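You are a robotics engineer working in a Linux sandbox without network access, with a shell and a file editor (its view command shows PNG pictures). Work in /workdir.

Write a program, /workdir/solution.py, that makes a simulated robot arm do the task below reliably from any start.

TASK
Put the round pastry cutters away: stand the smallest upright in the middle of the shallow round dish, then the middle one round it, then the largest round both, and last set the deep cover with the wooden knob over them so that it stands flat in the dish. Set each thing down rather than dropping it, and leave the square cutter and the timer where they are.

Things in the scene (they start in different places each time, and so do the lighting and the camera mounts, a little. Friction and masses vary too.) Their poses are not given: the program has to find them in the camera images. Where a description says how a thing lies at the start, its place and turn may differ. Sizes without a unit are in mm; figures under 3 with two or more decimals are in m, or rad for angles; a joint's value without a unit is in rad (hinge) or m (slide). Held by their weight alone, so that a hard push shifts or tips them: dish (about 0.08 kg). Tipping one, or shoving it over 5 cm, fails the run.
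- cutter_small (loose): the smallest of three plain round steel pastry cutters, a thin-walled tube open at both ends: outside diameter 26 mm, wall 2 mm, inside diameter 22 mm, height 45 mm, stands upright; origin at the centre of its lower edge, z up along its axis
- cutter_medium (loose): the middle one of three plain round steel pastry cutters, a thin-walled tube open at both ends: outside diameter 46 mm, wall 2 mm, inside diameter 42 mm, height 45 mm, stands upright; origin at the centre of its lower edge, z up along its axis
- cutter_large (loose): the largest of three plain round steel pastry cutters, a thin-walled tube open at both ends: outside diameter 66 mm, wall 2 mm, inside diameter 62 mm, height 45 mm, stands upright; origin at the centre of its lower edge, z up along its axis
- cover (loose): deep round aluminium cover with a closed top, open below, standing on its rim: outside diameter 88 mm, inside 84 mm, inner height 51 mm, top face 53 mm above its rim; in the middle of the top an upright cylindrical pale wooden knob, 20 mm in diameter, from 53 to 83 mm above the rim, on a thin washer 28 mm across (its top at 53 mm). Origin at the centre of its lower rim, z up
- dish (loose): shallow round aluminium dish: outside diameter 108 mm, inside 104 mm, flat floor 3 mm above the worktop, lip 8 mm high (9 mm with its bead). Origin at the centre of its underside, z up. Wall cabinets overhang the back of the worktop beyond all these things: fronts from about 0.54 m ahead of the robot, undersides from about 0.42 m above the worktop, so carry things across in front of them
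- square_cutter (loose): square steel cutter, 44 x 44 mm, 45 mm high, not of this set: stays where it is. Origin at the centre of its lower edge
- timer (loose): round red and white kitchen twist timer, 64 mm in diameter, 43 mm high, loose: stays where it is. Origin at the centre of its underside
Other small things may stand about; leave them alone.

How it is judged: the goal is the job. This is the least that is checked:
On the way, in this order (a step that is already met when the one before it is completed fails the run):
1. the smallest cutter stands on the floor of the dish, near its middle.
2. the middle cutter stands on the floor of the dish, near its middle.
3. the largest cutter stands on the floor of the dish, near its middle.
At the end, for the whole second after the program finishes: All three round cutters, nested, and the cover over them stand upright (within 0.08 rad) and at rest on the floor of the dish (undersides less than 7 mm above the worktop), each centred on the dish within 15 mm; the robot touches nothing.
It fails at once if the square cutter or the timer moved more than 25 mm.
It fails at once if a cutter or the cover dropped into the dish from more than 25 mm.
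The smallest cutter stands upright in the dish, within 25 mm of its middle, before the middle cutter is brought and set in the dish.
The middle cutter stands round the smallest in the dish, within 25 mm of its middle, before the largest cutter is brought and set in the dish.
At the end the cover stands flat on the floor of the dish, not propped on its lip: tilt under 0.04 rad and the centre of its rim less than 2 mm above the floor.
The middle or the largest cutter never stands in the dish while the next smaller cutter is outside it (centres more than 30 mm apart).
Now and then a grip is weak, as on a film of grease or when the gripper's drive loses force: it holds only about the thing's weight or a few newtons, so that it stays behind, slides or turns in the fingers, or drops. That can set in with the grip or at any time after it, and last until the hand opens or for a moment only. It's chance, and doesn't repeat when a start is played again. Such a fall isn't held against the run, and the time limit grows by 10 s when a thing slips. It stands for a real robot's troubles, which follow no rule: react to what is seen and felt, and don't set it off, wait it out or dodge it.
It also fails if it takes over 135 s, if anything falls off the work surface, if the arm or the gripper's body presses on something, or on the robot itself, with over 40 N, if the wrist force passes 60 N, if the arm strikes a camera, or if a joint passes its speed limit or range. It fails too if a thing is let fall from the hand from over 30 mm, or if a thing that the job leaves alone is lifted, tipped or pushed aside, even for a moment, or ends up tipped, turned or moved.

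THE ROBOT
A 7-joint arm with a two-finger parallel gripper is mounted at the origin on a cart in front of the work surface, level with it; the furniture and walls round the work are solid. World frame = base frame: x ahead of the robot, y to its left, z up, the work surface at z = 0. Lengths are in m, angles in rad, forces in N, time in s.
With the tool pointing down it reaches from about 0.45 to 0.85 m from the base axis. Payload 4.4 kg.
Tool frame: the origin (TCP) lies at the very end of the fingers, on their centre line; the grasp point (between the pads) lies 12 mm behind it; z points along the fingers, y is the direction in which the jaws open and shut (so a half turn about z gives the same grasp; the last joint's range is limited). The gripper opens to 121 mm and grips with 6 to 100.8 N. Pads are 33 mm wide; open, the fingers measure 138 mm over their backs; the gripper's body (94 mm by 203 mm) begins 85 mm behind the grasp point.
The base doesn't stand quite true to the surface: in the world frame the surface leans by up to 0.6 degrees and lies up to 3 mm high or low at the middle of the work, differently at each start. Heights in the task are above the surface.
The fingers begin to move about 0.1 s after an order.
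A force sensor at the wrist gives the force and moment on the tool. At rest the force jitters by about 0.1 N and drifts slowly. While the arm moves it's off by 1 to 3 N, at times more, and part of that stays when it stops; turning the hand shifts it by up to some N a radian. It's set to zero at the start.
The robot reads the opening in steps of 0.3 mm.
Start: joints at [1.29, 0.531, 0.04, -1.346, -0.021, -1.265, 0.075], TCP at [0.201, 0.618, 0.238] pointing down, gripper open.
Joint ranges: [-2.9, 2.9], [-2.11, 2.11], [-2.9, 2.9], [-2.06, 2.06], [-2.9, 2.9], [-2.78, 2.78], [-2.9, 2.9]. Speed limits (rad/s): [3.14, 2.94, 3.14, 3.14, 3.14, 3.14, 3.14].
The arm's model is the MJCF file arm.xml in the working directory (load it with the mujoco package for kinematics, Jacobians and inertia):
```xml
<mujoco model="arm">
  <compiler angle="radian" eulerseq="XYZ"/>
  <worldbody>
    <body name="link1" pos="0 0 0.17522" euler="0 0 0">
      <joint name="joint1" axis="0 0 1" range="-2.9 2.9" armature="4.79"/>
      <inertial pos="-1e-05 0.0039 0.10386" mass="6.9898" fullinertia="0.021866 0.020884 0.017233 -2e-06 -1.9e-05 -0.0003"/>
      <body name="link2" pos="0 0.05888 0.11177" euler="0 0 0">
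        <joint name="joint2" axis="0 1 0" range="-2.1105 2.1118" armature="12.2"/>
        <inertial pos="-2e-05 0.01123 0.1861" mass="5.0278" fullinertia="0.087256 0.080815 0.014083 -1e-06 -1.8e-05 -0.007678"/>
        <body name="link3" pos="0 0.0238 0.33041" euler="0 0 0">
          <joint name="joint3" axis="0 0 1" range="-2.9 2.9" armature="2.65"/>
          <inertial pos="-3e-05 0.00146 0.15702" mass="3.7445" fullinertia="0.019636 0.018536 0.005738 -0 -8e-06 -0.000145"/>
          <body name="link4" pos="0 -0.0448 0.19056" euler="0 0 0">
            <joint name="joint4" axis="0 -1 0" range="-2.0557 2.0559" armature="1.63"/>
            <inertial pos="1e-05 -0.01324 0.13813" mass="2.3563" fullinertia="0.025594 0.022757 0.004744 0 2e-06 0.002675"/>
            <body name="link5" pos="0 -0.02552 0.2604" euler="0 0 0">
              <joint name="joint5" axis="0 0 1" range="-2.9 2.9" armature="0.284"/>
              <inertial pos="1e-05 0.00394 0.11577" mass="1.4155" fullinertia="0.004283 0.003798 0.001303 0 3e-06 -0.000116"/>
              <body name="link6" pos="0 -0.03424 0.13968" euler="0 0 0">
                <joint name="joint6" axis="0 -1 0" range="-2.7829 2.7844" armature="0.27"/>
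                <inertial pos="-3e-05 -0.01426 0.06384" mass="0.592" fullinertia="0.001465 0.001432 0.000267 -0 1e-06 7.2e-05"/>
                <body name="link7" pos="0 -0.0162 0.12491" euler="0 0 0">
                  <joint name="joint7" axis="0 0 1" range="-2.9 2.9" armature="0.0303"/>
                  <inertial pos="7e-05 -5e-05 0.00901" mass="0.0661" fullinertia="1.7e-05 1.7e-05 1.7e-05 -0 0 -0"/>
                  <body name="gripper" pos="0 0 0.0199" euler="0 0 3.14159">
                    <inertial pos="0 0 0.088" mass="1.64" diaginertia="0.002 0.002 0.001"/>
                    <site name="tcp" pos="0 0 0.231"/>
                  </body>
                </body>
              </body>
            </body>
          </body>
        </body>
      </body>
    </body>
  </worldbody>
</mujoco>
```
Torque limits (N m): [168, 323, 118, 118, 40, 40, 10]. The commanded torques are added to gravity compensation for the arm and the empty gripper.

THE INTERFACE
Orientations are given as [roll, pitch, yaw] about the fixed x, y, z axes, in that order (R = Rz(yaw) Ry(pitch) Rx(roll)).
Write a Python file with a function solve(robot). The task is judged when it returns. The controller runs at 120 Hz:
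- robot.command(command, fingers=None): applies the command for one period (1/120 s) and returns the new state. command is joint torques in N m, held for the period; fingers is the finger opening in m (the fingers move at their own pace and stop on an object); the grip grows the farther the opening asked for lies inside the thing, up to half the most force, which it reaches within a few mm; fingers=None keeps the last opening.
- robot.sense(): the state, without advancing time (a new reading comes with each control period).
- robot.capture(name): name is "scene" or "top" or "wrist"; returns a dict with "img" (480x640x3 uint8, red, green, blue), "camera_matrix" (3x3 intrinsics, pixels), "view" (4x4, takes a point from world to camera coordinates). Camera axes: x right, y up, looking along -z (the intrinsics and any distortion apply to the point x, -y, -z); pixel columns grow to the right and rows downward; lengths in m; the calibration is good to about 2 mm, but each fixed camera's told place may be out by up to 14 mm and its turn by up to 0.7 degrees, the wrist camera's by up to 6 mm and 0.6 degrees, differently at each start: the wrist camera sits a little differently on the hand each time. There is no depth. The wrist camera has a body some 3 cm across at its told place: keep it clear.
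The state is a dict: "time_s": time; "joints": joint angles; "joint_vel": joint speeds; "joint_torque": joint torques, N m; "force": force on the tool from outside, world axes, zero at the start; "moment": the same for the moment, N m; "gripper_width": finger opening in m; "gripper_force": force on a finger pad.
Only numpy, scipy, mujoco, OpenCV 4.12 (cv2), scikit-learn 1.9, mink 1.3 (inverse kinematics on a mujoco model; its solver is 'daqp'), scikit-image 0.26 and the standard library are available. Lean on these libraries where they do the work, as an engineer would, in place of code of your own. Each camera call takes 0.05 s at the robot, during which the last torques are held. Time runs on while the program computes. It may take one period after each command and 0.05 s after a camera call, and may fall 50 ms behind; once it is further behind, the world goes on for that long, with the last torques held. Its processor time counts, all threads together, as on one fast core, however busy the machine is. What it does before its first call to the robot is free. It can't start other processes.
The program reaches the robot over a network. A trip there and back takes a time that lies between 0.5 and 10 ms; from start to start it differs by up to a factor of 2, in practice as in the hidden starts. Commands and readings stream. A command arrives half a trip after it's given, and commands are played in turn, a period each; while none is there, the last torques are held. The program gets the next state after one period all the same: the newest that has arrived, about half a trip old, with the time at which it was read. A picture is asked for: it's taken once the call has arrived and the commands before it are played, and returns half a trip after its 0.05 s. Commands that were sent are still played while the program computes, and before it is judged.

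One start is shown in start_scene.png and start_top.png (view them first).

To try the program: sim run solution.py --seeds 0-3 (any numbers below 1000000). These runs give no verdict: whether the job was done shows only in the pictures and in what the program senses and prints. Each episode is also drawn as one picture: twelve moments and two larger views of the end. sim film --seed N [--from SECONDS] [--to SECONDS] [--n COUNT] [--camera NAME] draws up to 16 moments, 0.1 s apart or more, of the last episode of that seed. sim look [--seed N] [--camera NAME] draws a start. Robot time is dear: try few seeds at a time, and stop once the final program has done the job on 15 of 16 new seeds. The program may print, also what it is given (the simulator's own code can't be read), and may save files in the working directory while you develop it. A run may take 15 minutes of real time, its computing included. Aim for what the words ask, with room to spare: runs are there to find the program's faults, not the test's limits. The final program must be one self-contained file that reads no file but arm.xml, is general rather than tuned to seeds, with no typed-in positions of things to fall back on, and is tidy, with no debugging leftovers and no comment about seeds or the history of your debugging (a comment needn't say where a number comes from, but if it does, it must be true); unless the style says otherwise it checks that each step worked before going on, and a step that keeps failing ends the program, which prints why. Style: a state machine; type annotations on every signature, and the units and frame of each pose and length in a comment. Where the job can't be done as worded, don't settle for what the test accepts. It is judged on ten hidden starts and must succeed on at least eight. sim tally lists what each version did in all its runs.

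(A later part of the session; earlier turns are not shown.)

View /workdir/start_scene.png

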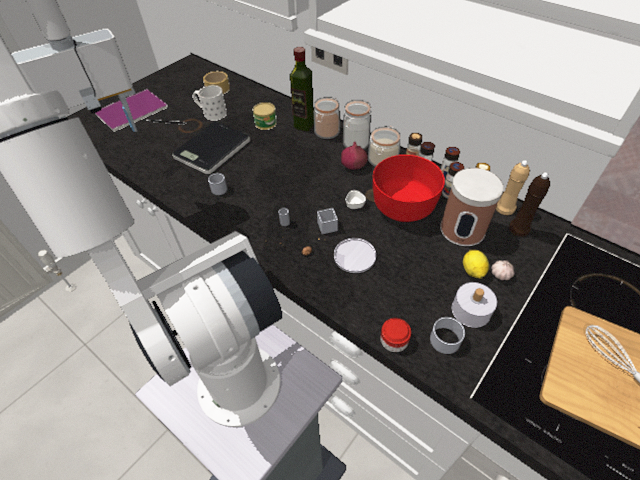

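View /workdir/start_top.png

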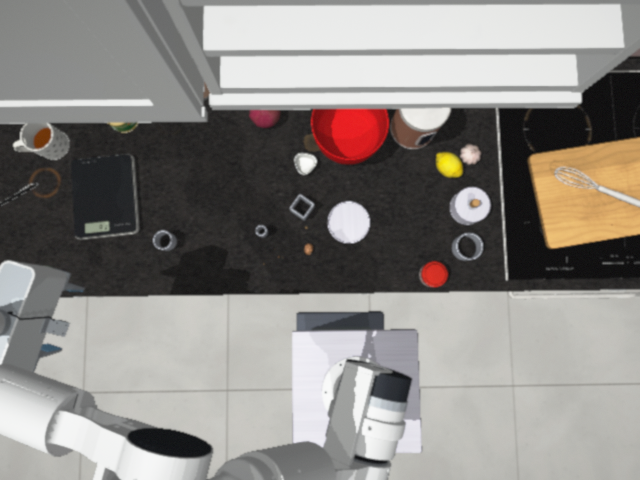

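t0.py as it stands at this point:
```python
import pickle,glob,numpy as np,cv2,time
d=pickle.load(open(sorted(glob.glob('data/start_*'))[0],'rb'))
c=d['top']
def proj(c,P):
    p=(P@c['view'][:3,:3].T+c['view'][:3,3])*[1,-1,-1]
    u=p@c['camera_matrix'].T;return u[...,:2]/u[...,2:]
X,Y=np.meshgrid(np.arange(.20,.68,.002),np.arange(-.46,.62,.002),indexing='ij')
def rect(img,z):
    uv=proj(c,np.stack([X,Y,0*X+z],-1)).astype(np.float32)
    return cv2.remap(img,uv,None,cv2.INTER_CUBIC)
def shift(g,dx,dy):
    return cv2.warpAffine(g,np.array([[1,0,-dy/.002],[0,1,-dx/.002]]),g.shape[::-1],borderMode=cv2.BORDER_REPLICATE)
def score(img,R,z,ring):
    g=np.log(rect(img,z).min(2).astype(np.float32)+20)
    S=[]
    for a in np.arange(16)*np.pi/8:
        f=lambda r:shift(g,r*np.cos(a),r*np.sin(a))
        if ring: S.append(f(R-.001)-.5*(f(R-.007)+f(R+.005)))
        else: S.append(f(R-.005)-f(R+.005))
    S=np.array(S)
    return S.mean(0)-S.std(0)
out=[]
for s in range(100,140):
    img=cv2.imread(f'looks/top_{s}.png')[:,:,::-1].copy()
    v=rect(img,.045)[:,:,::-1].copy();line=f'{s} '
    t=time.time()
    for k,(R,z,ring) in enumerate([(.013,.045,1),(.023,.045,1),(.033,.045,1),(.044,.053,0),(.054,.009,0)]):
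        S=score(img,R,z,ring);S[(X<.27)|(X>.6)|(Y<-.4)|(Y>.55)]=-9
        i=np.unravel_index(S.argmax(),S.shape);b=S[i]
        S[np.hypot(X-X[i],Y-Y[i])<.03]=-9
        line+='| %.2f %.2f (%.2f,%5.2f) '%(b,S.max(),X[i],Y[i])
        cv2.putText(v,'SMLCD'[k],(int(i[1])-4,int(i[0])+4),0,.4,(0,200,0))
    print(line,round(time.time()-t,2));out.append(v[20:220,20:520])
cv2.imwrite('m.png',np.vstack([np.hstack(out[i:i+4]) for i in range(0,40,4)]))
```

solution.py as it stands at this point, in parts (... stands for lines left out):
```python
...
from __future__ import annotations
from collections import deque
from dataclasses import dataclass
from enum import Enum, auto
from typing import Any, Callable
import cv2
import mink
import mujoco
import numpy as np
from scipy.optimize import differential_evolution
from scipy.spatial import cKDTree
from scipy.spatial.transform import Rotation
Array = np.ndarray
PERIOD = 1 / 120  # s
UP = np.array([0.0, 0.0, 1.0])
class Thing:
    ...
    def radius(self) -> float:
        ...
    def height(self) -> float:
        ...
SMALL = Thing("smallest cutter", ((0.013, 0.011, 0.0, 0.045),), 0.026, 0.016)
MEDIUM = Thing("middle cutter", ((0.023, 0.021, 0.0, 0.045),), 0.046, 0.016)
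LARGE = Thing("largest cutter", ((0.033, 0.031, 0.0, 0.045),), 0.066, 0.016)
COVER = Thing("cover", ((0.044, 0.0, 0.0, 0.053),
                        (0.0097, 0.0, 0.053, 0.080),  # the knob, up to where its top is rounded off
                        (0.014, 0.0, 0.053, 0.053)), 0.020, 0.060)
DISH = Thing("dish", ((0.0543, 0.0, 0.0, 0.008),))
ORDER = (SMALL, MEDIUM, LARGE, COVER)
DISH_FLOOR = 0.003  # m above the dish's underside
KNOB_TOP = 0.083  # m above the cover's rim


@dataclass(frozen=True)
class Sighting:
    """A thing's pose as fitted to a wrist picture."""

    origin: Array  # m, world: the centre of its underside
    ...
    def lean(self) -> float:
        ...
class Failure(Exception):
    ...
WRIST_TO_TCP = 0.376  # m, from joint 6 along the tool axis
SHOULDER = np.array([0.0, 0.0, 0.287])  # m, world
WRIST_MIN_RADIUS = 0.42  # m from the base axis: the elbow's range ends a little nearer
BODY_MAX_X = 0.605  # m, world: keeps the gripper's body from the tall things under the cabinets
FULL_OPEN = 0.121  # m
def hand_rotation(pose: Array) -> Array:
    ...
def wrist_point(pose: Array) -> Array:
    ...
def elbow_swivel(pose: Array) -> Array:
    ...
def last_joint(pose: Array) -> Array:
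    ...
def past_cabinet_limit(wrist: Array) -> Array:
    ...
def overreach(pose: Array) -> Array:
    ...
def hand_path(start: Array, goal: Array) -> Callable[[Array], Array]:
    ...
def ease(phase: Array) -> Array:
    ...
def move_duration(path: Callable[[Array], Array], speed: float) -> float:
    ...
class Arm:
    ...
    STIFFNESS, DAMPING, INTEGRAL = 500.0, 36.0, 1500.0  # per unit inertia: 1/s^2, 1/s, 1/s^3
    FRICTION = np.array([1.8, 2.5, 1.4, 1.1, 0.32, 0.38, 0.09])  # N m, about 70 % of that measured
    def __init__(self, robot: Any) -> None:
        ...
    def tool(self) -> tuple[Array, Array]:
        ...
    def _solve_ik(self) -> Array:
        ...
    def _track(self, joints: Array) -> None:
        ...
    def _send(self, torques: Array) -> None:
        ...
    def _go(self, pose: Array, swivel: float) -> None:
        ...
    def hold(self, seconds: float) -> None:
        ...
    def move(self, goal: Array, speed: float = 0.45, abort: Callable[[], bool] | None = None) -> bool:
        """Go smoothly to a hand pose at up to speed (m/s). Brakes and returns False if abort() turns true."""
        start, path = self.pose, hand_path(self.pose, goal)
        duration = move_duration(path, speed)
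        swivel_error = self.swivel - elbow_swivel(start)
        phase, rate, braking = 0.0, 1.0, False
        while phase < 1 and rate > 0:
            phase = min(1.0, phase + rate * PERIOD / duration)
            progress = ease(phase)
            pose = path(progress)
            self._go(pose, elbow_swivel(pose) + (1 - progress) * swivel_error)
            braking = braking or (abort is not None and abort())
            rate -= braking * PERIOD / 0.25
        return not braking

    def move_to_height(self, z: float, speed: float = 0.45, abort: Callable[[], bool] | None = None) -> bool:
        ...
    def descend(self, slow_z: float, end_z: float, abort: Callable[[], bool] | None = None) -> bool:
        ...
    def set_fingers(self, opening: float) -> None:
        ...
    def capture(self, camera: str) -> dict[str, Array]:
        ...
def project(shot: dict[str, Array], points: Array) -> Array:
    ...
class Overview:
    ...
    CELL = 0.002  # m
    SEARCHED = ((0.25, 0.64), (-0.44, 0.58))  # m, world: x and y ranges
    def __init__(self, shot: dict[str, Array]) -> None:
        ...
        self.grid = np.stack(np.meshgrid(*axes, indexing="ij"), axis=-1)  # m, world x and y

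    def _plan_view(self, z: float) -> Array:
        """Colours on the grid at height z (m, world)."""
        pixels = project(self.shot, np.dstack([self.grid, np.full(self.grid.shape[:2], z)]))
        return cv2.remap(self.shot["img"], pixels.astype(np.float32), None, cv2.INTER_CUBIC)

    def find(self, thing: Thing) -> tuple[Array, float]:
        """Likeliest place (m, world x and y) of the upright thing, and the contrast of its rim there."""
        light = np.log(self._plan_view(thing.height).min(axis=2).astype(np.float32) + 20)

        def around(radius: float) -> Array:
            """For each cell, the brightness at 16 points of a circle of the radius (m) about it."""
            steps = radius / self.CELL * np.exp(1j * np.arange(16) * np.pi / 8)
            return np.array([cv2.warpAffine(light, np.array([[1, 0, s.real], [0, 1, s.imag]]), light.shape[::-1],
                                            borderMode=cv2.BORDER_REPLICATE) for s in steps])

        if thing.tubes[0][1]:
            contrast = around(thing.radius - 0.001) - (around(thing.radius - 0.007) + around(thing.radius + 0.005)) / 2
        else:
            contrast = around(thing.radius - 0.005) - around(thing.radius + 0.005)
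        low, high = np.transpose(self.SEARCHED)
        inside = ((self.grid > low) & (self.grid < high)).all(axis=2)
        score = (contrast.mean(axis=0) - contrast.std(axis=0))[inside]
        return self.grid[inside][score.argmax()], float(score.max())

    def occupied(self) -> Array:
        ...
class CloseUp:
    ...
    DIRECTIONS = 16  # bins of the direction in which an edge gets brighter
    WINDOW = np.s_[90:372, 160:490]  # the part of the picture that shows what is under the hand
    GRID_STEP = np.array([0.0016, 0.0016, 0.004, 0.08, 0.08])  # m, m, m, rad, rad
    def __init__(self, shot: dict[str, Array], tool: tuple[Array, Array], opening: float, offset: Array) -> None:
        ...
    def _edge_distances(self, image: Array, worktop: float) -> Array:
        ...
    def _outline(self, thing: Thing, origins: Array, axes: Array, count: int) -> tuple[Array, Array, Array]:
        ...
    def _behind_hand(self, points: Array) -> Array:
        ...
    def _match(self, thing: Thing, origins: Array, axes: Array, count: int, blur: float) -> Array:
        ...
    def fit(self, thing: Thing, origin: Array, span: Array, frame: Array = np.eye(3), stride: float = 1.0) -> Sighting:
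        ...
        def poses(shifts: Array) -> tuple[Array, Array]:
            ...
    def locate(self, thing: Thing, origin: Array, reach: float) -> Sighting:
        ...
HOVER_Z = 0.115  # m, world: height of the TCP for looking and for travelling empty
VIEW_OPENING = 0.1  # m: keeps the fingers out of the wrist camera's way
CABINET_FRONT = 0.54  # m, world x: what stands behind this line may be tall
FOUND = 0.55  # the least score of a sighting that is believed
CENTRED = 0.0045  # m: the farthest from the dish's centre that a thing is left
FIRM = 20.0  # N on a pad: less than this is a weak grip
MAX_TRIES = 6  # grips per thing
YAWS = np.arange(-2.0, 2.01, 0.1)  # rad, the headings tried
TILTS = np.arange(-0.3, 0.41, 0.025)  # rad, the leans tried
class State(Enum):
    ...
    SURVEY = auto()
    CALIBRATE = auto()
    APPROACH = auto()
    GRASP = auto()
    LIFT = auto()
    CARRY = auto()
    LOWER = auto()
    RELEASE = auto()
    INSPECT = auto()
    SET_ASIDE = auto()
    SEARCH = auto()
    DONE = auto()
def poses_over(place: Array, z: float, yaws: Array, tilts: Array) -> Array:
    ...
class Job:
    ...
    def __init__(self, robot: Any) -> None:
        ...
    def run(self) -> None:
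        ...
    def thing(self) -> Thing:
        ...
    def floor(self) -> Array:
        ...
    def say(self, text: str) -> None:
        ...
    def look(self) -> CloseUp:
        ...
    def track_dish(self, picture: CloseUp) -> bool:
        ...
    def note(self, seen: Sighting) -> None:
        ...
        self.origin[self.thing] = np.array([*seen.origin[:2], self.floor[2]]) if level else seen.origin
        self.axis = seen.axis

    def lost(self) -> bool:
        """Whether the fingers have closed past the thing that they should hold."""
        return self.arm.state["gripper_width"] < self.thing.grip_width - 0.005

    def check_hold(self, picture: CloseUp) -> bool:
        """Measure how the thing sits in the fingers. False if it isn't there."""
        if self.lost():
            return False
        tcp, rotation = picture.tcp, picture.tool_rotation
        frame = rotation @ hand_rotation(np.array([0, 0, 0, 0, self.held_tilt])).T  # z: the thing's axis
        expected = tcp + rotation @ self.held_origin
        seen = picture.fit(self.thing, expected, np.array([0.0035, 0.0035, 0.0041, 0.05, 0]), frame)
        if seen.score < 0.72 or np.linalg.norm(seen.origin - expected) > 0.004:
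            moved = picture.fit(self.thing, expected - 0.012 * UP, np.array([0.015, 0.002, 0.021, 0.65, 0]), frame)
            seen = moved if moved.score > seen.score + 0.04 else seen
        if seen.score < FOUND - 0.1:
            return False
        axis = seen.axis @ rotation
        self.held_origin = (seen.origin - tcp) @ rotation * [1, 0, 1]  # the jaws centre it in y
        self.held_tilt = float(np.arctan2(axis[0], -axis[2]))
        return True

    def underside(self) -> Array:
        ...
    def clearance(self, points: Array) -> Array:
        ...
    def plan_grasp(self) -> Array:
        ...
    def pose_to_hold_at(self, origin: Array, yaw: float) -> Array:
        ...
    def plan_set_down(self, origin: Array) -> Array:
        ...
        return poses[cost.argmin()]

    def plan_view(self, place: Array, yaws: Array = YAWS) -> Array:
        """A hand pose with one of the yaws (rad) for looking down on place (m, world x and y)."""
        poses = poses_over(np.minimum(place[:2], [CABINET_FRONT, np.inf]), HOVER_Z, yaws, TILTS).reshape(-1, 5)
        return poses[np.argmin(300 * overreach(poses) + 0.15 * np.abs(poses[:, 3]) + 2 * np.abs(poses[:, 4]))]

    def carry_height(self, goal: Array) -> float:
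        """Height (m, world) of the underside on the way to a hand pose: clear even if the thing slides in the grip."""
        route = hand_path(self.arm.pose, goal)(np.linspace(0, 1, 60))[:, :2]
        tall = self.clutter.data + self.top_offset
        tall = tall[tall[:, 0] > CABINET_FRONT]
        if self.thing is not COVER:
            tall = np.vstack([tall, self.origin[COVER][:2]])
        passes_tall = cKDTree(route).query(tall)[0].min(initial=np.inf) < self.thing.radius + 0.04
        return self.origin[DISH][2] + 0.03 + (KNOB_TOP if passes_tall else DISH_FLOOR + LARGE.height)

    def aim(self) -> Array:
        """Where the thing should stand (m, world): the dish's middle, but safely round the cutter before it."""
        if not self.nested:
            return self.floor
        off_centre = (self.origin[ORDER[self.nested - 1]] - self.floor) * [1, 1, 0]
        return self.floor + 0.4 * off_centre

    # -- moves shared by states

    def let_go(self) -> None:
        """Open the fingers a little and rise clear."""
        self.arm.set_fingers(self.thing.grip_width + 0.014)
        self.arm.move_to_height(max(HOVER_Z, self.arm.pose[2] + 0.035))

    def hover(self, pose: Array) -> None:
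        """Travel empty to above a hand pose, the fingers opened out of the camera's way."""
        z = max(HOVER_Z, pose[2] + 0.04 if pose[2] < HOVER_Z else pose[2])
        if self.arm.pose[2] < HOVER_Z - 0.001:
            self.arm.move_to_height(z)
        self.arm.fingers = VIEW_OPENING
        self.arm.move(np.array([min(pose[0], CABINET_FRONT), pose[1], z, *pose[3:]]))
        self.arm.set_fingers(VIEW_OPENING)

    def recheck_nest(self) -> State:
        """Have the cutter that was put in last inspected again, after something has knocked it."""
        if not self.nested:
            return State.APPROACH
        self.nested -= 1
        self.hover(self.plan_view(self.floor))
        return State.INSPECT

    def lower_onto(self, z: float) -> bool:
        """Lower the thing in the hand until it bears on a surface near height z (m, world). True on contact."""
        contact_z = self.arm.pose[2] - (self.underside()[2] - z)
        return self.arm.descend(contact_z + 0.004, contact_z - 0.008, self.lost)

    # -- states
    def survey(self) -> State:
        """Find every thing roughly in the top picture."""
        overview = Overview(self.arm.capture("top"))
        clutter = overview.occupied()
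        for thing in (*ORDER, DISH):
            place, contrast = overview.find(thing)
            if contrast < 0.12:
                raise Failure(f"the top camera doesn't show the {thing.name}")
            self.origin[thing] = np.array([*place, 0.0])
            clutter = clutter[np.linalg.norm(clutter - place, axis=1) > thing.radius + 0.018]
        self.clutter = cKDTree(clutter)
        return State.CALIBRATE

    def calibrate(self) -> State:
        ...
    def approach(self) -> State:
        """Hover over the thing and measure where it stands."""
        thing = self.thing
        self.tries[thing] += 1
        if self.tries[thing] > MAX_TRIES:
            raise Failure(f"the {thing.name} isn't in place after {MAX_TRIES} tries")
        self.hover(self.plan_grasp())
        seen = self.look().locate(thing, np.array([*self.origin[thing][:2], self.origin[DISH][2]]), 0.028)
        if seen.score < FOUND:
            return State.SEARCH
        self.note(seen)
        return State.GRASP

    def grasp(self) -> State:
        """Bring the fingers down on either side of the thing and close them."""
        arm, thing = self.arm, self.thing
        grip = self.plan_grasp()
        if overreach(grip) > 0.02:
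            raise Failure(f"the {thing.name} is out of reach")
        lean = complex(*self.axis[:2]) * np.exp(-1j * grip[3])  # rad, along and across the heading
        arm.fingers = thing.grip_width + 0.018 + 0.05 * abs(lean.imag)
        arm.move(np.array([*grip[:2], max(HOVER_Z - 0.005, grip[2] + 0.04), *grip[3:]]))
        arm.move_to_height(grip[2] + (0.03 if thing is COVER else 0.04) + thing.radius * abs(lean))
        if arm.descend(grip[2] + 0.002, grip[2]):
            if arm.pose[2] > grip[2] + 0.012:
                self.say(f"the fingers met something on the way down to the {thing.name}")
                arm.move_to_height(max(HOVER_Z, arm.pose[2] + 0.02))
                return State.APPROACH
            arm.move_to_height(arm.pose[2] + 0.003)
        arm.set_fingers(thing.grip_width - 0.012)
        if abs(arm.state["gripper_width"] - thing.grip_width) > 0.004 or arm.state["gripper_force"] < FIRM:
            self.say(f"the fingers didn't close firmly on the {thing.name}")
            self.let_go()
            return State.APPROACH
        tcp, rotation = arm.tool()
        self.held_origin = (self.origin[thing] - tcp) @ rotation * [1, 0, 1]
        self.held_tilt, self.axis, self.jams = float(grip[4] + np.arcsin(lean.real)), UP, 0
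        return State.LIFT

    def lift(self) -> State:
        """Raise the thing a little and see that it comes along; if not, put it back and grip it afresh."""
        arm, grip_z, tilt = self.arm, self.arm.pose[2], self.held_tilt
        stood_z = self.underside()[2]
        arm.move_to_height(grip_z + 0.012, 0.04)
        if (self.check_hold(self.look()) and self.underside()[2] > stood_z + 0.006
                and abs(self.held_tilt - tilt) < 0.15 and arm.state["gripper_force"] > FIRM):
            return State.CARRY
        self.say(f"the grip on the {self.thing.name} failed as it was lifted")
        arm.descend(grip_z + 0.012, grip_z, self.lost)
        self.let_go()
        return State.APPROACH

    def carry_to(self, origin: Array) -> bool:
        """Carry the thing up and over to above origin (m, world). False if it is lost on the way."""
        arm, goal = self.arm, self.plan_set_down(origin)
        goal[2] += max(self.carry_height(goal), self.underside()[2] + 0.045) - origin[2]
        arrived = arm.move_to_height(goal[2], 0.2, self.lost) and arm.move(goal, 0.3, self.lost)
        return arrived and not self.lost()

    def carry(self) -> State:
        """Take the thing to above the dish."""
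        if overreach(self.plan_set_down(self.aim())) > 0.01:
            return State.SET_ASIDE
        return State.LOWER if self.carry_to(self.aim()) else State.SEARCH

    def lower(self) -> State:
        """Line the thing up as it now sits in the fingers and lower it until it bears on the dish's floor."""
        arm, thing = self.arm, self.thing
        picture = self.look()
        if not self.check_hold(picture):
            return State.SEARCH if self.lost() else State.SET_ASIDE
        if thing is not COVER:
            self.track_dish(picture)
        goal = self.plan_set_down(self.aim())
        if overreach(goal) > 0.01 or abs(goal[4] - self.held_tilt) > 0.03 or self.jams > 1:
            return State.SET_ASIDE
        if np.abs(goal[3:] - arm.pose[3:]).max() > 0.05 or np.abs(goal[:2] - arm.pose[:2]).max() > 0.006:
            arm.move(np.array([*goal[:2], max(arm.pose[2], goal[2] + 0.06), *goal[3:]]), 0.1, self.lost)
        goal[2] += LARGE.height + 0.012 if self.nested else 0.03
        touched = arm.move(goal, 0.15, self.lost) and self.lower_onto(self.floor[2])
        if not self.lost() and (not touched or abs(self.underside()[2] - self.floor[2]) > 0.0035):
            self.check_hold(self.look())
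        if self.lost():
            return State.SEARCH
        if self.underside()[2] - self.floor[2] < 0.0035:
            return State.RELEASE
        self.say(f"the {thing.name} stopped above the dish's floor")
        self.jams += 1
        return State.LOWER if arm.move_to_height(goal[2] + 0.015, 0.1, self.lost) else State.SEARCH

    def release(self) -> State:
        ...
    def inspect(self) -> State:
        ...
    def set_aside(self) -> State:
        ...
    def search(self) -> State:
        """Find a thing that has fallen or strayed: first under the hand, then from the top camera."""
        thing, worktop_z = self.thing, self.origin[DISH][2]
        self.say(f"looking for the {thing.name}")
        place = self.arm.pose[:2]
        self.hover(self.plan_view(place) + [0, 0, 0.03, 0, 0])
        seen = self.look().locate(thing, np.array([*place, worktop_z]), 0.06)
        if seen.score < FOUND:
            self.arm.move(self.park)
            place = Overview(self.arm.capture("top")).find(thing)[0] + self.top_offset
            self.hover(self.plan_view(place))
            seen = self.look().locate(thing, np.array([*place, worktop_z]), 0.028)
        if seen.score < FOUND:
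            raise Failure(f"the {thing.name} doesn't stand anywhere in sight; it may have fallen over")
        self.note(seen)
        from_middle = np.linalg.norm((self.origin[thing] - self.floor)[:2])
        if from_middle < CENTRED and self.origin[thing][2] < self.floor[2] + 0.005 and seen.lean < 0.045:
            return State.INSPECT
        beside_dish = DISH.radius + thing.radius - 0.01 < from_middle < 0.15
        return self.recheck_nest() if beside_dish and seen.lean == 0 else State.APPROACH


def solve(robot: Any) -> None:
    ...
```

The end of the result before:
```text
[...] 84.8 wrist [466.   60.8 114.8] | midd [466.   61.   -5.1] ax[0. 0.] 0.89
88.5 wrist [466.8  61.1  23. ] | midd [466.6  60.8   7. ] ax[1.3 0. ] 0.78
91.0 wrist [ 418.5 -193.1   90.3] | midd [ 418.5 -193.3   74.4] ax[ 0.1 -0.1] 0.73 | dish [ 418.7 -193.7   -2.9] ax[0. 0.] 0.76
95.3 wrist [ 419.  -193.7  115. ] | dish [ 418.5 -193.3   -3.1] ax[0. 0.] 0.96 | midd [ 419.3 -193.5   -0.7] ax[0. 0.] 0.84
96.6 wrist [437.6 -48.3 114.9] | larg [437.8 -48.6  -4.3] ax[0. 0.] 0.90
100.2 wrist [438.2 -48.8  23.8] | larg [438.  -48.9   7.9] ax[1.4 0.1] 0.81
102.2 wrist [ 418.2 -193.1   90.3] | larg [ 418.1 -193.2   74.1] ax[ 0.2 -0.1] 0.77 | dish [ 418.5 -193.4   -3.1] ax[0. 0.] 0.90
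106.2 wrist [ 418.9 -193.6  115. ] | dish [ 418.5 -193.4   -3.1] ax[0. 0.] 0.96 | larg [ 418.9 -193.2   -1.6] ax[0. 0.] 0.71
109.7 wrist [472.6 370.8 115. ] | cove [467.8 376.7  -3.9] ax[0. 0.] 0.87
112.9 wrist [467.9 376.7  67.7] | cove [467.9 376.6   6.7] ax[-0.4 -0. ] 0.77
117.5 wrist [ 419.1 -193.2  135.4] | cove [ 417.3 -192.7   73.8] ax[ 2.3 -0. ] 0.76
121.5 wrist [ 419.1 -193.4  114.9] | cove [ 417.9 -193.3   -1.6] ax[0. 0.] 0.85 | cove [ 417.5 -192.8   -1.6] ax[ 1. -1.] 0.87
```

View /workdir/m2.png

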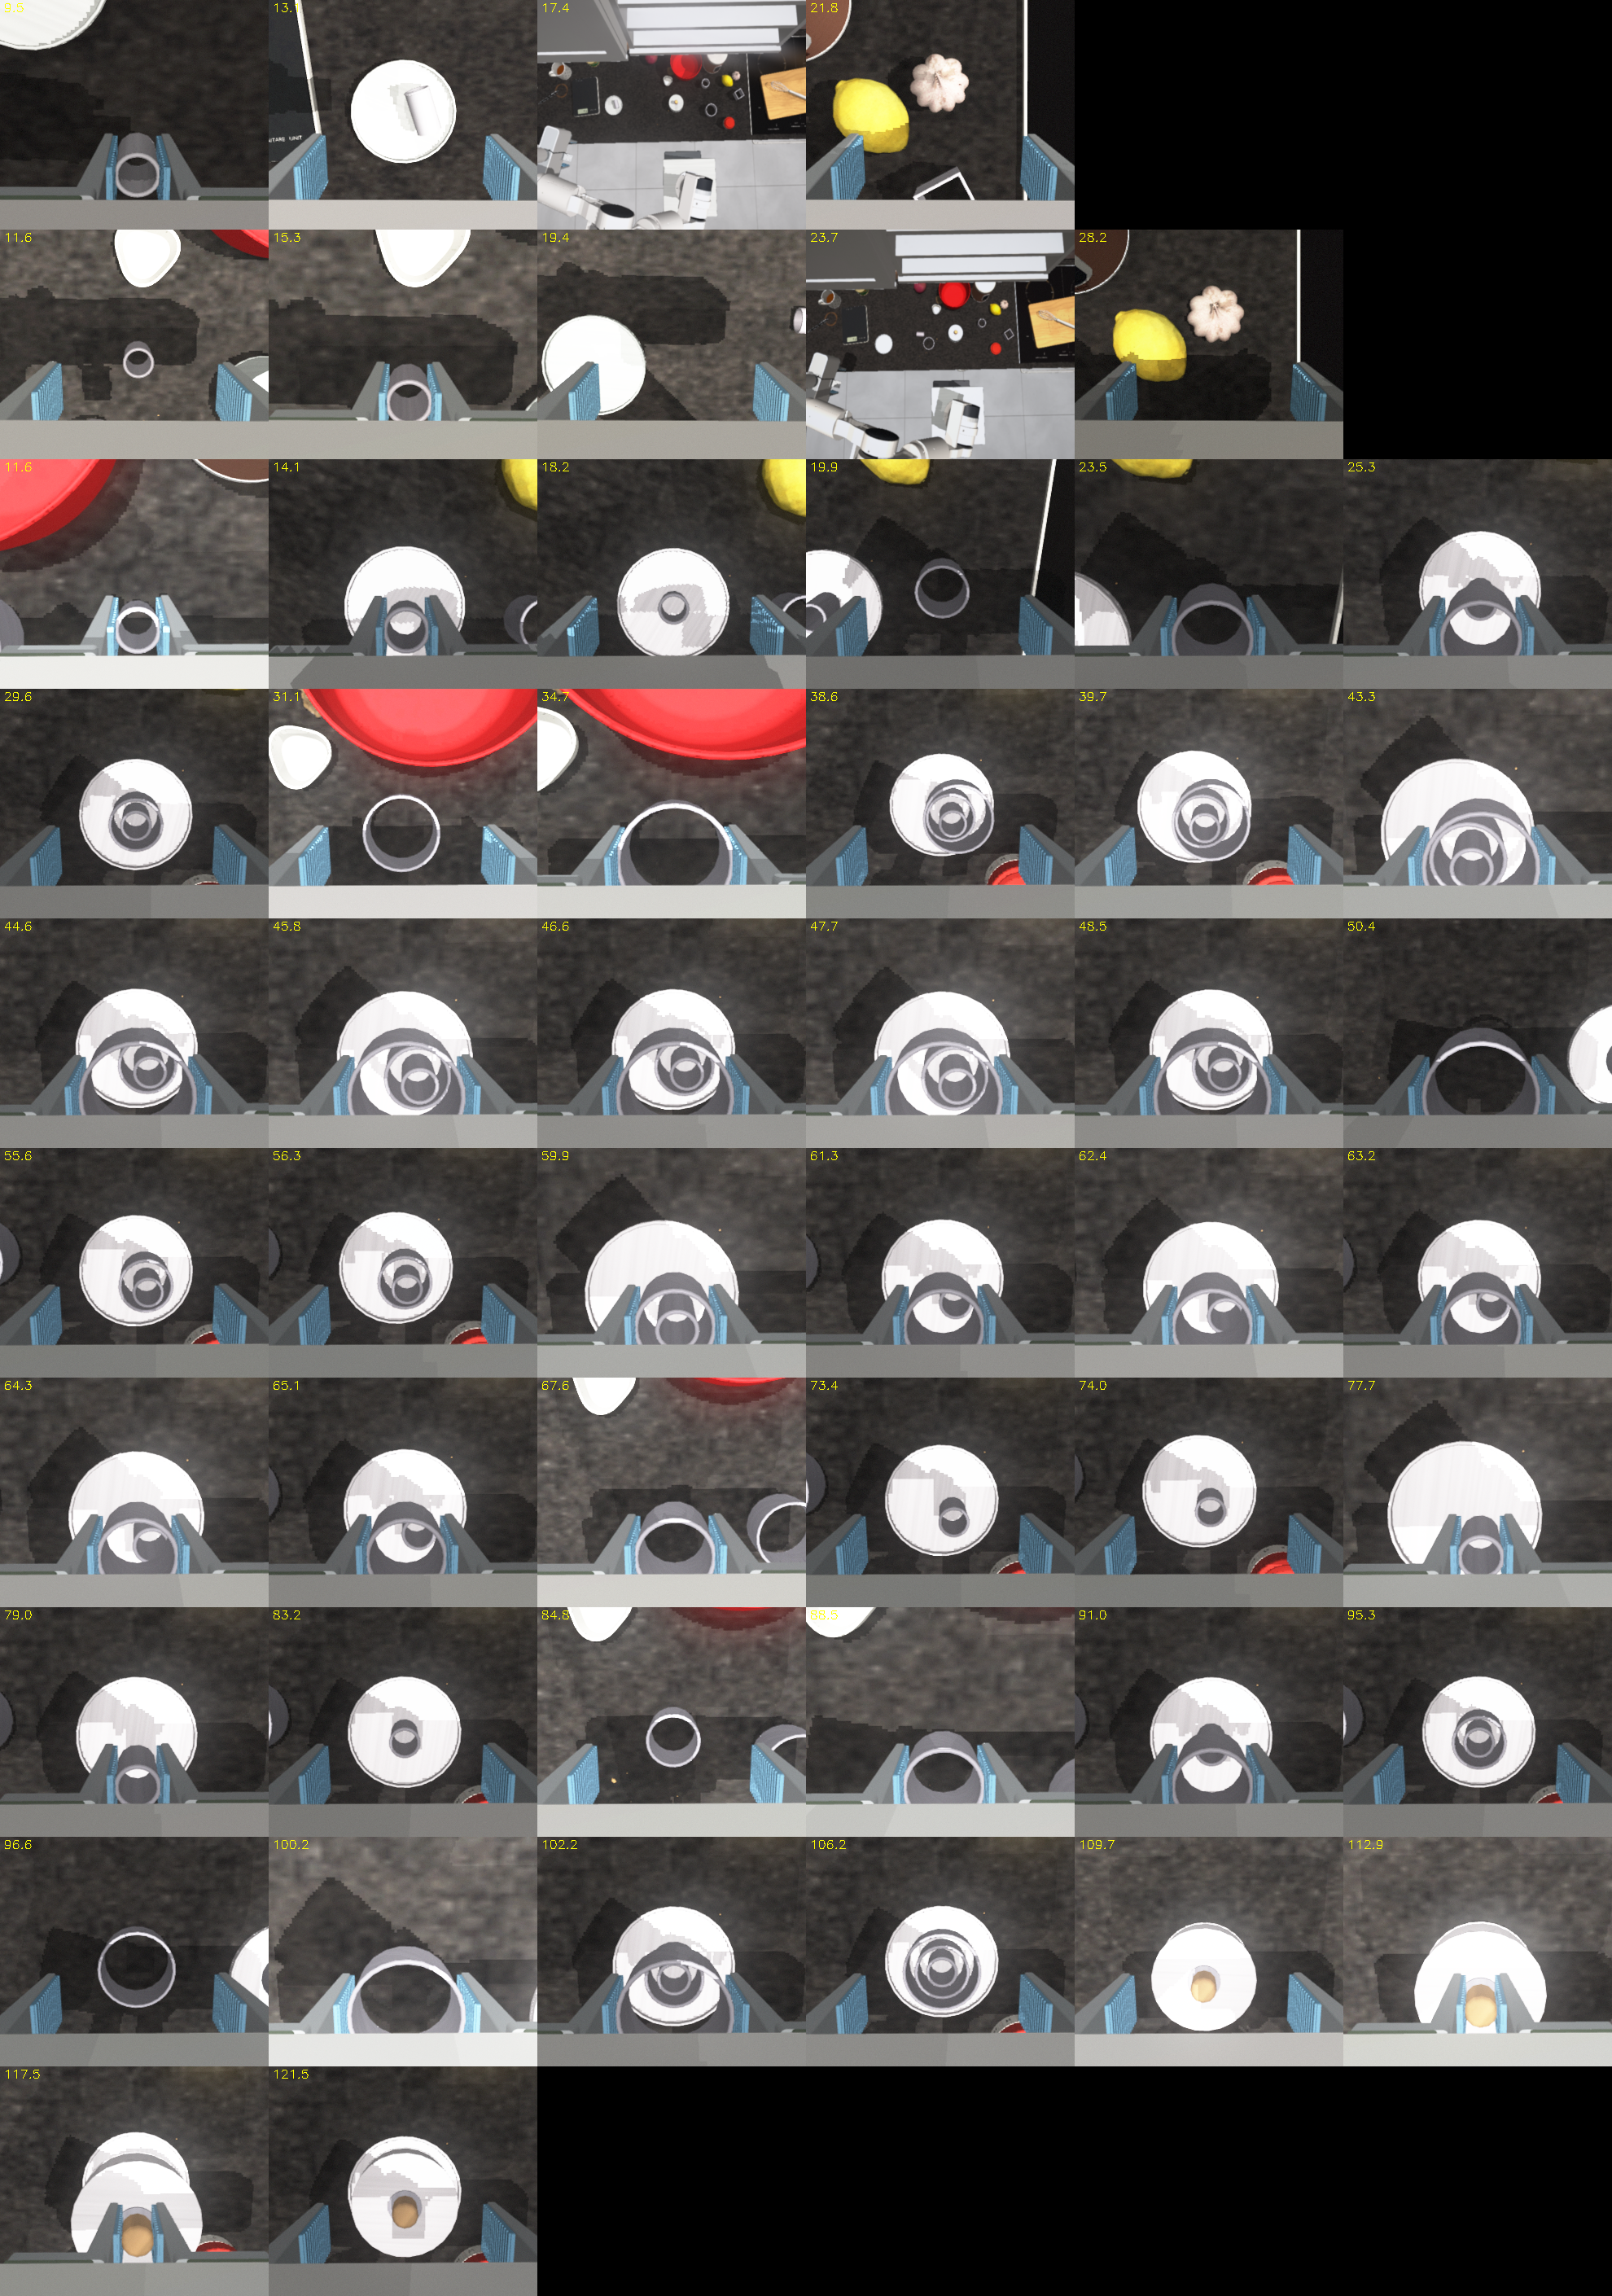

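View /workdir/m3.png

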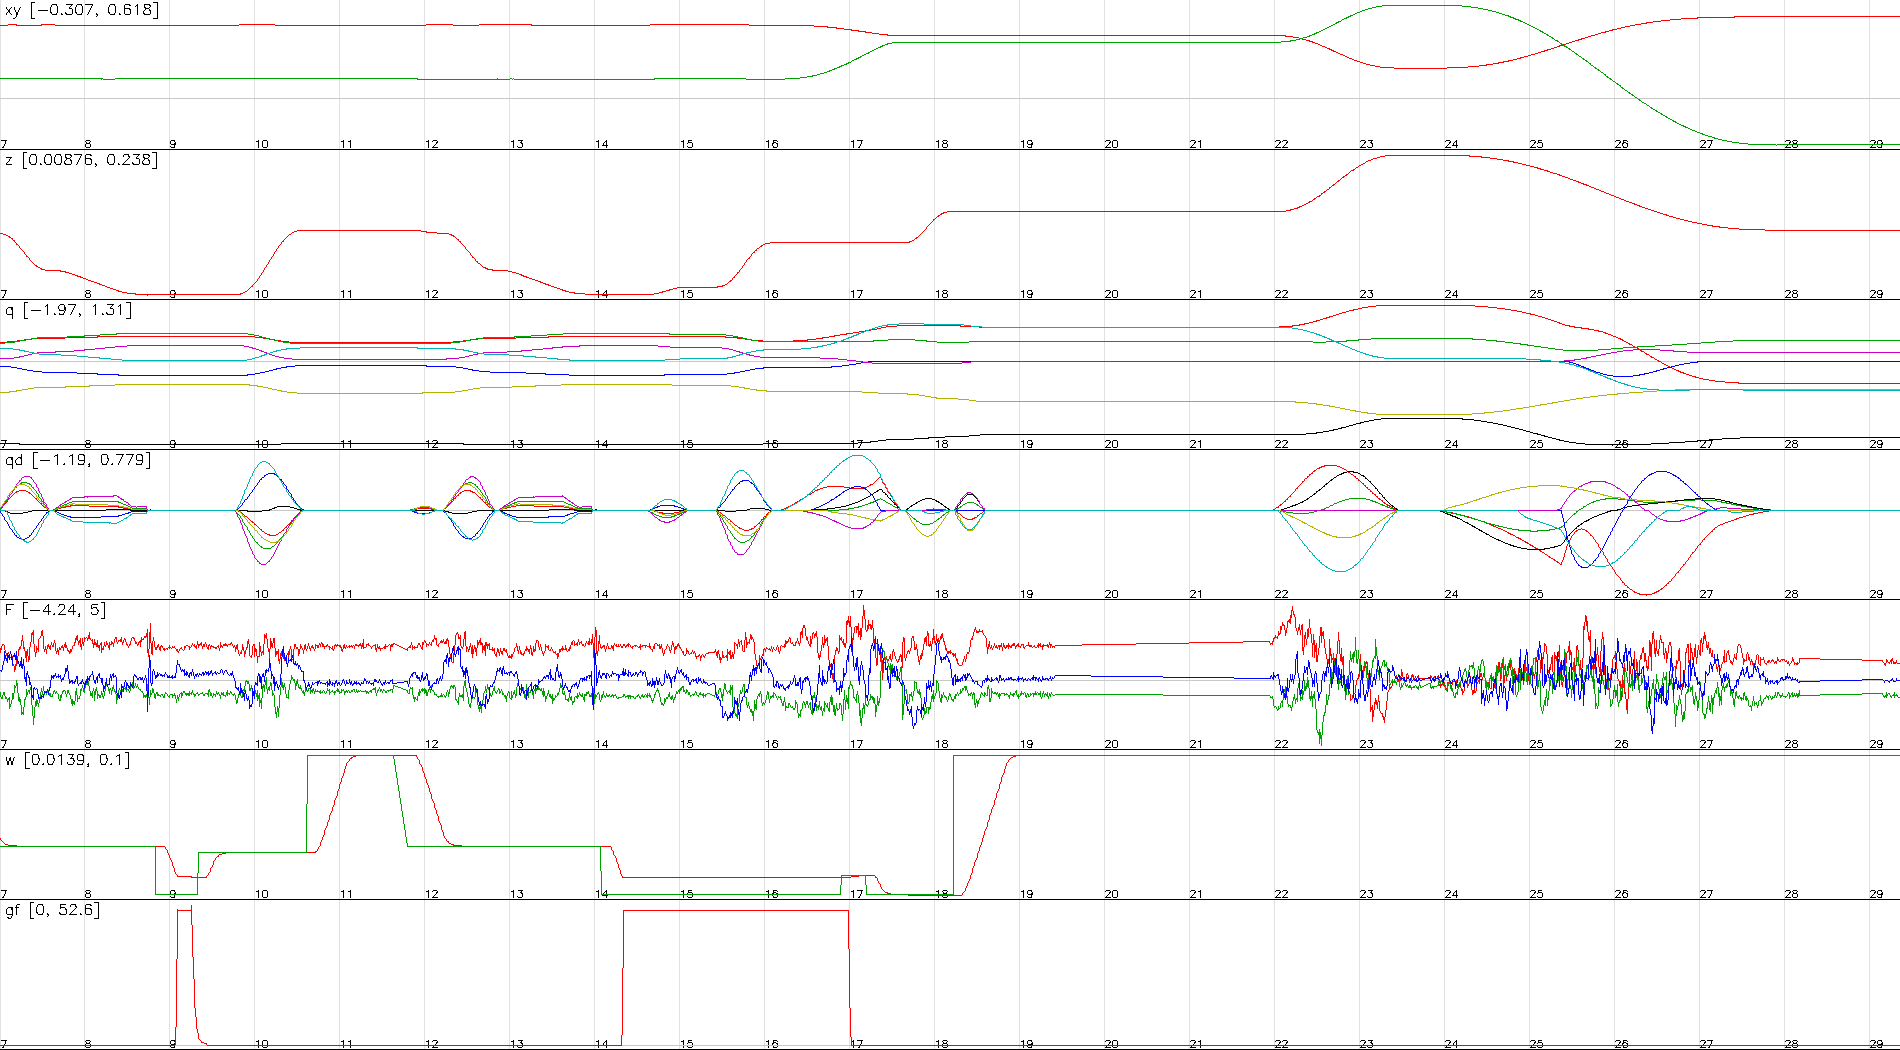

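```bash
cd /workdir; python - <<'E'
exec(open('ed.py').read())
rep('rate -= braking * PERIOD / 0.25','rate -= braking * PERIOD / 0.18')
rep('''    def find(self, thing: Thing) -> tuple[Array, float]:
        """Likeliest place (m, world x and y) of the upright thing, and the contrast of its rim there."""''','''    def find(self, thing: Thing, ruled_out: Array | None = None) -> Array:
        """Likeliest place of the upright thing, away from a place already ruled out (both m, world x and y)."""''')
rep('''        score = (contrast.mean(axis=0) - contrast.std(axis=0))[inside]
        return self.grid[inside][score.argmax()], float(score.max())''','''        if ruled_out is not None:
            inside &= np.linalg.norm(self.grid - ruled_out, axis=2) > 0.03
        score = (contrast.mean(axis=0) - contrast.std(axis=0))[inside]
        if score.max() < 0.15:
            raise Failure(f"the top camera shows no {thing.name} standing on the worktop")
        return self.grid[inside][score.argmax()]''')
rep('''            place, contrast = overview.find(thing)
            if contrast < 0.12:
                raise Failure(f"the top camera doesn't show the {thing.name}")
''','''            place = overview.find(thing)
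''')
rep('.find(thing)[0] + self.top_offset','.find(thing, place - self.top_offset) + self.top_offset')
rep('''f"the {thing.name} doesn't stand anywhere in sight; it may have fallen over"''','''f"the {thing.name} doesn't stand anywhere in sight"''')
rep('''    def check_hold(''','''    def weak(self) -> bool:
        """Whether the pads press too lightly, or on nothing."""
        return self.arm.state["gripper_force"] < FIRM

    def check_hold(''')
rep('''or arm.state["gripper_force"] < FIRM:''','or self.weak():')
rep('''and arm.state["gripper_force"] > FIRM):''','and not self.weak()):')
between('    def carry_height','    def aim','''    def carry_height(self, goal: Array) -> float:
        """Height (m, world) of the underside on the way to a hand pose: clear even if the thing slides in the grip."""
        route = cKDTree(hand_path(self.arm.pose, goal)(np.linspace(0, 1, 100))[:, :2])
        sweep = self.thing.radius + 0.035  # m either side of the route, with the fingers and a margin
        clutter = self.clutter.data + self.top_offset
        passed = clutter[route.query(clutter)[0] < sweep]
        tops = [0.0, *np.where(passed[:, 0] > CABINET_FRONT, 0.09, 0.05)]  # m above the worktop, generously
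        for other, origin in self.origin.items():
            if other is not self.thing:
                gap = route.query(origin[:2])[0]
                tops += [top + DISH_FLOOR for outer, _, _, top in other.tubes if gap < sweep + outer]
        return max(self.origin[DISH][2] + max(tops) + SLIDE, self.underside()[2])

''')
rep('''KNOB_TOP = 0.083  # m above the cover's rim
''','''SLIDE = 0.03  # m: how far a thing can slide down the pads before it leaves them
''')
between('    def hover','    def recheck_nest','''    def hover(self, pose: Array) -> None:
        """Travel empty to a hand pose, or as near as is safe, the fingers opened out of the camera's way."""
        z = max(HOVER_Z, pose[2])
        if self.arm.pose[2] < z - 0.001:
            self.arm.move_to_height(z)
        self.arm.fingers = VIEW_OPENING
        self.arm.move(np.array([min(pose[0], CABINET_FRONT), pose[1], z, *pose[3:]]))
        self.arm.set_fingers(VIEW_OPENING)

''')
rep('self.hover(self.plan_grasp())','self.hover(self.plan_grasp() + [0, 0, 0.04, 0, 0])')
between('    def carry_to','    def carry(self)','')
rep('''    def lower_onto(''','''    def carry_to(self, origin: Array) -> bool:
        """Carry the thing up and over to above origin (m, world). False if it is lost on the way.

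        The hand stops when the grip weakens, so that a thing that falls drops straight down.
        """
        arm = self.arm
        for _ in range(MAX_TRIES):
            goal = self.plan_set_down(origin)
            goal[2] += self.carry_height(goal) - origin[2]
            alarm = self.lost if self.weak() else self.weak
            if arm.move_to_height(goal[2], 0.2, alarm) and arm.move(goal, 0.25, alarm):
                return not self.lost()
            self.say(f"the grip on the {self.thing.name} weakened on the way")
            self.check_hold(self.look())
            if self.lost():
                return False
        raise Failure(f"the grip on the {self.thing.name} keeps weakening")

    def lower_onto(''')
rep('''beside_dish and seen.lean == 0''','''beside_dish and seen.lean < 0.03''')
rep('''max(arm.pose[2], goal[2] + 0.06), *goal[3:]]), 0.1, self.lost)
        goal[2] += LARGE.height + 0.012 if self.nested else 0.03
''','''max(arm.pose[2], goal[2] + 0.012), *goal[3:]]), 0.1, self.lost)
''')
rep('''            return State.SET_ASIDE
        if np.abs(goal[3:]''','''            return State.SET_ASIDE
        goal[2] += 0.012 + (LARGE.height if self.nested else DISH.height)  # just clear of what it could meet
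        if np.abs(goal[3:]''')
save()
E
cat > st.py <<'E'
# offline: kinematic stress test of the planner, with perfect tracking
import numpy as np,mujoco,sys
import solution as S
from solution import *
np.set_printoptions(precision=3,suppress=True,linewidth=200)
class R:
    def sense(s):return dict(joints=np.array([1.29,.531,.04,-1.346,-.021,-1.265,.075]),joint_vel=np.zeros(7),force=np.zeros(3),gripper_width=.1,gripper_force=50,time_s=0)
def one(seed):
    g=np.random.default_rng(seed);J=Job(R());A=J.arm;Q=[];E=[];C=[];B=[]
    def send(t):
        A.state['joints']=A.joints;A.state['time_s']+=PERIOD;Q.append(A.joints);p,Rm=A.tool();E.append(np.linalg.norm(p-A.pose[:3]))
        mujoco.mj_comPos(A.model,A.data);ax=-A.data.xaxis[5];o=A.data.xpos[6];cap=o+.105*ax
        C.append(max(cap[0],o[0]-.035*ax[0])+.037*np.sqrt(1-ax[0]**2));B.append(p[0])
    A._send=send;A.hold=lambda t:None;J.lost=lambda:False
    def pos(rmin,xmax):
        while 1:
            p=g.uniform([.31,-.34],[xmax,.52])
            if np.hypot(*p)>rmin:return np.r_[p,g.uniform(-.008,.005)]
    J.origin={t:pos(.41,.575) for t in ORDER};J.origin[DISH]=pos(.41,.52)
    J.clutter=cKDTree(np.array([J.origin[t][:2]+(t.radius+.03)*np.array([np.cos(a),np.sin(a)]) for t in ORDER for a in [g.uniform(0,7)]]))
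    for y in(.8,-.7):J.hover(J.plan_view(J.origin[DISH],np.array([y])))
    ov=0
    for k,t in enumerate(ORDER):
        J.nested=k;gp=J.plan_grasp();J.hover(gp+[0,0,.04,0,0]);A.move(np.r_[gp[:2],.11,gp[3:]]);A.move_to_height(gp[2]+.04);A.move_to_height(gp[2],.1)
        p,Rm=A.tool();J.held_origin=(J.origin[t]-p)@Rm;J.held_tilt=gp[4]+g.normal()*.01
        ov=max(ov,overreach(gp),overreach(J.plan_set_down(J.floor)));J.carry_to(J.floor);A.move(J.plan_set_down(J.floor),.1);J.origin[t]=J.floor;A.move_to_height(.115)
    Q=np.array(Q)
    return [seed,ov,max(E),abs(np.diff(Q,axis=0)).max()*120,Q[:,3].min(),Q[:,5].max(),abs(Q[:,6]).max(),abs(Q[:,4]).max(),max(C),max(B),min(B)]
if __name__=='__main__':
    from multiprocessing import Pool
    r=np.array(Pool(4).map(one,range(120)))
    print('seed overreach ikerr speed q4 q6 q7 q5 capx tcpx tcpxmin');print(r.min(0));print(np.median(r,0));print(r.max(0))
    for c in(1,2,3,5,8,9):print(c,r[np.argsort(-r[:,c])[:3]])
E
OMP_NUM_THREADS=1 python st.py
cat > fs.py <<'E'
import pickle,glob,numpy as np,mujoco
m=mujoco.MjModel.from_xml_path('arm.xml');D=mujoco.MjData(m)
for fn in sorted(glob.glob('data/r_*')):
    log,_=pickle.load(open(fn,'rb'));F=np.array([l['force'][2] for l in log]);z=[]
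    for l in log:D.qpos[:]=l['joints'];mujoco.mj_kinematics(m,D);z.append(D.site_xpos[0,2])
    v=np.gradient(z)*120;s=[F[i-1:i+1].mean()-np.median(F[i-35:i-5]) for i in range(40,len(F)-12) if (-.056<v[i-3:i+12]).all() and (v[i-3:i+12]<-.008).all()]
    print(fn,np.sort(s)[-3:].round(1))
E
python fs.py
```

```bash
cd /workdir; for s in $(seq 140 239); do f=$(sim look --seed $s --camera top | awk '{print $2}'); mv $f looks/top_$s.png; done; sed -e 's/range(100,140)/range(140,240)/' -e 's/out.append.*//' -e '/imwrite/d' -e 's/(X<.27)|(X>.6)|(Y<-.4)|(Y>.55)/(X<.25)|(X>.64)|(Y<-.44)|(Y>.58)/' t0.py > t1.py; python t1.py > t1.txt; python - <<'E'
import re,numpy as np
r=np.array([[float(x) for x in re.findall(r'-?\d+\.?\d*',l)] for l in open('t1.txt')])
for k in range(5):
    a=r[:,1+4*k:5+4*k];i=np.argsort(a[:,0]-a[:,1])[:4];print('SMLCD'[k],'min',a[:,0].min(),'x',a[:,2].min(),a[:,2].max(),'y',a[:,3].min(),a[:,3].max(),'r',np.hypot(a[:,2],a[:,3]).min().round(3),[(int(r[j,0]),*a[j,:2].tolist()) for j in i])
E
```

```text
seed overreach ikerr speed q4 q6 q7 q5 capx tcpx tcpxmin
[ 0.     0.     0.     1.438 -2.031 -0.685  0.927  0.268  0.505  0.453  0.201]
[59.5    0.001  0.     1.715 -1.995 -0.458  1.608  0.853  0.553  0.544  0.201]
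[119.      0.009   0.008   2.484  -1.952  -0.255   2.344   1.395   0.611   0.639   0.201]
1 [[112.      0.009   0.      1.8    -2.018  -0.495   1.559   0.75    0.569   0.529   0.201]
 [ 44.      0.008   0.      1.659  -1.986  -0.45    1.418   0.547   0.567   0.537   0.201]
 [ 63.      0.007   0.      1.703  -1.992  -0.388   1.622   1.103   0.55    0.572   0.201]]
2 [[104.      0.004   0.008   1.857  -2.031  -0.364   2.101   0.765   0.537   0.532   0.201]
 [ 73.      0.005   0.007   2.169  -2.031  -0.383   1.829   1.055   0.572   0.61    0.201]
 [ 37.      0.006   0.007   2.484  -2.031  -0.432   2.118   1.029   0.567   0.57    0.201]]
3 [[37.     0.006  0.007  2.484 -2.031 -0.432  2.118  1.029  0.567  0.57   0.201]
 [66.     0.002  0.002  2.248 -2.031 -0.351  1.713  0.952  0.538  0.555  0.201]
 [99.     0.007  0.002  2.216 -2.031 -0.255  2.086  0.972  0.562  0.568  0.201]]
5 [[99.     0.007  0.002  2.216 -2.031 -0.255  2.086  0.972  0.562  0.568  0.201]
 [64.     0.002  0.     2.143 -2.029 -0.27   1.715  1.186  0.512  0.571  0.201]
 [54.     0.     0.     1.824 -1.993 -0.273  1.451  1.086  0.562  0.56   0.201]]
8 [[106.      0.001   0.      1.722  -1.993  -0.406   2.254   1.279   0.611   0.621   0.201]
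 [ 11.      0.004   0.004   1.879  -2.031  -0.327   1.488   0.884   0.583   0.639   0.201]
 [  1.      0.      0.      1.921  -2.016  -0.464   1.495   1.026   0.579   0.562   0.201]]
9 [[ 11.      0.004   0.004   1.879  -2.031  -0.327   1.488   0.884   0.583   0.639   0.201]
 [106.      0.001   0.      1.722  -1.993  -0.406   2.254   1.279   0.611   0.621   0.201]
 [ 70.      0.      0.      1.948  -1.991  -0.357   2.333   1.215   0.553   0.613   0.201]]
data/r_179921741415.pkl [1.7 1.7 1.8]
data/r_179921742011.pkl [2.  2.1 2.3]
data/r_179921760803.pkl [1.8 1.8 2. ]
data/r_179921761478.pkl [2.  2.2 2.2]
data/r_179921762153.pkl [2.7 2.8 2.9]
data/r_179921762571.pkl [3.2 3.2 3.2]
data/r_179921775478.pkl [2.4 2.5 2.7]
data/r_179921782072.pkl [1.8 1.8 1.9]
data/r_179921846741.pkl [1.8 1.9 1.9]
data/r_179921847879.pkl [2.4 2.6 2.9]
data/r_179921861058.pkl [2.  2.1 2.2]
```

```text
S min 0.3 x 0.29 0.59 y -0.33 0.51 r 0.428 [(203, 0.3, 0.07), (151, 0.32, 0.05), (162, 0.39, 0.1), (146, 0.39, 0.1)]
M min 0.36 x 0.3 0.55 y -0.33 0.52 r 0.421 [(154, 0.46, 0.38), (204, 0.4, 0.32), (183, 0.36, 0.25), (166, 0.46, 0.29)]
L min 0.4 x 0.3 0.56 y -0.32 0.52 r 0.414 [(212, 0.41, 0.04), (151, 0.4, 0.01), (174, 0.42, 0.02), (164, 0.42, 0.01)]
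C min 0.5 x 0.33 0.54 y -0.32 0.45 r 0.414 [(151, 0.5, 0.16), (233, 0.63, 0.16), (205, 0.59, 0.11), (184, 0.63, 0.11)]
D min 0.76 x 0.32 0.53 y -0.29 0.48 r 0.42 [(151, 0.76, 0.46), (233, 0.96, 0.54), (199, 0.84, 0.42), (183, 0.88, 0.38)]
```

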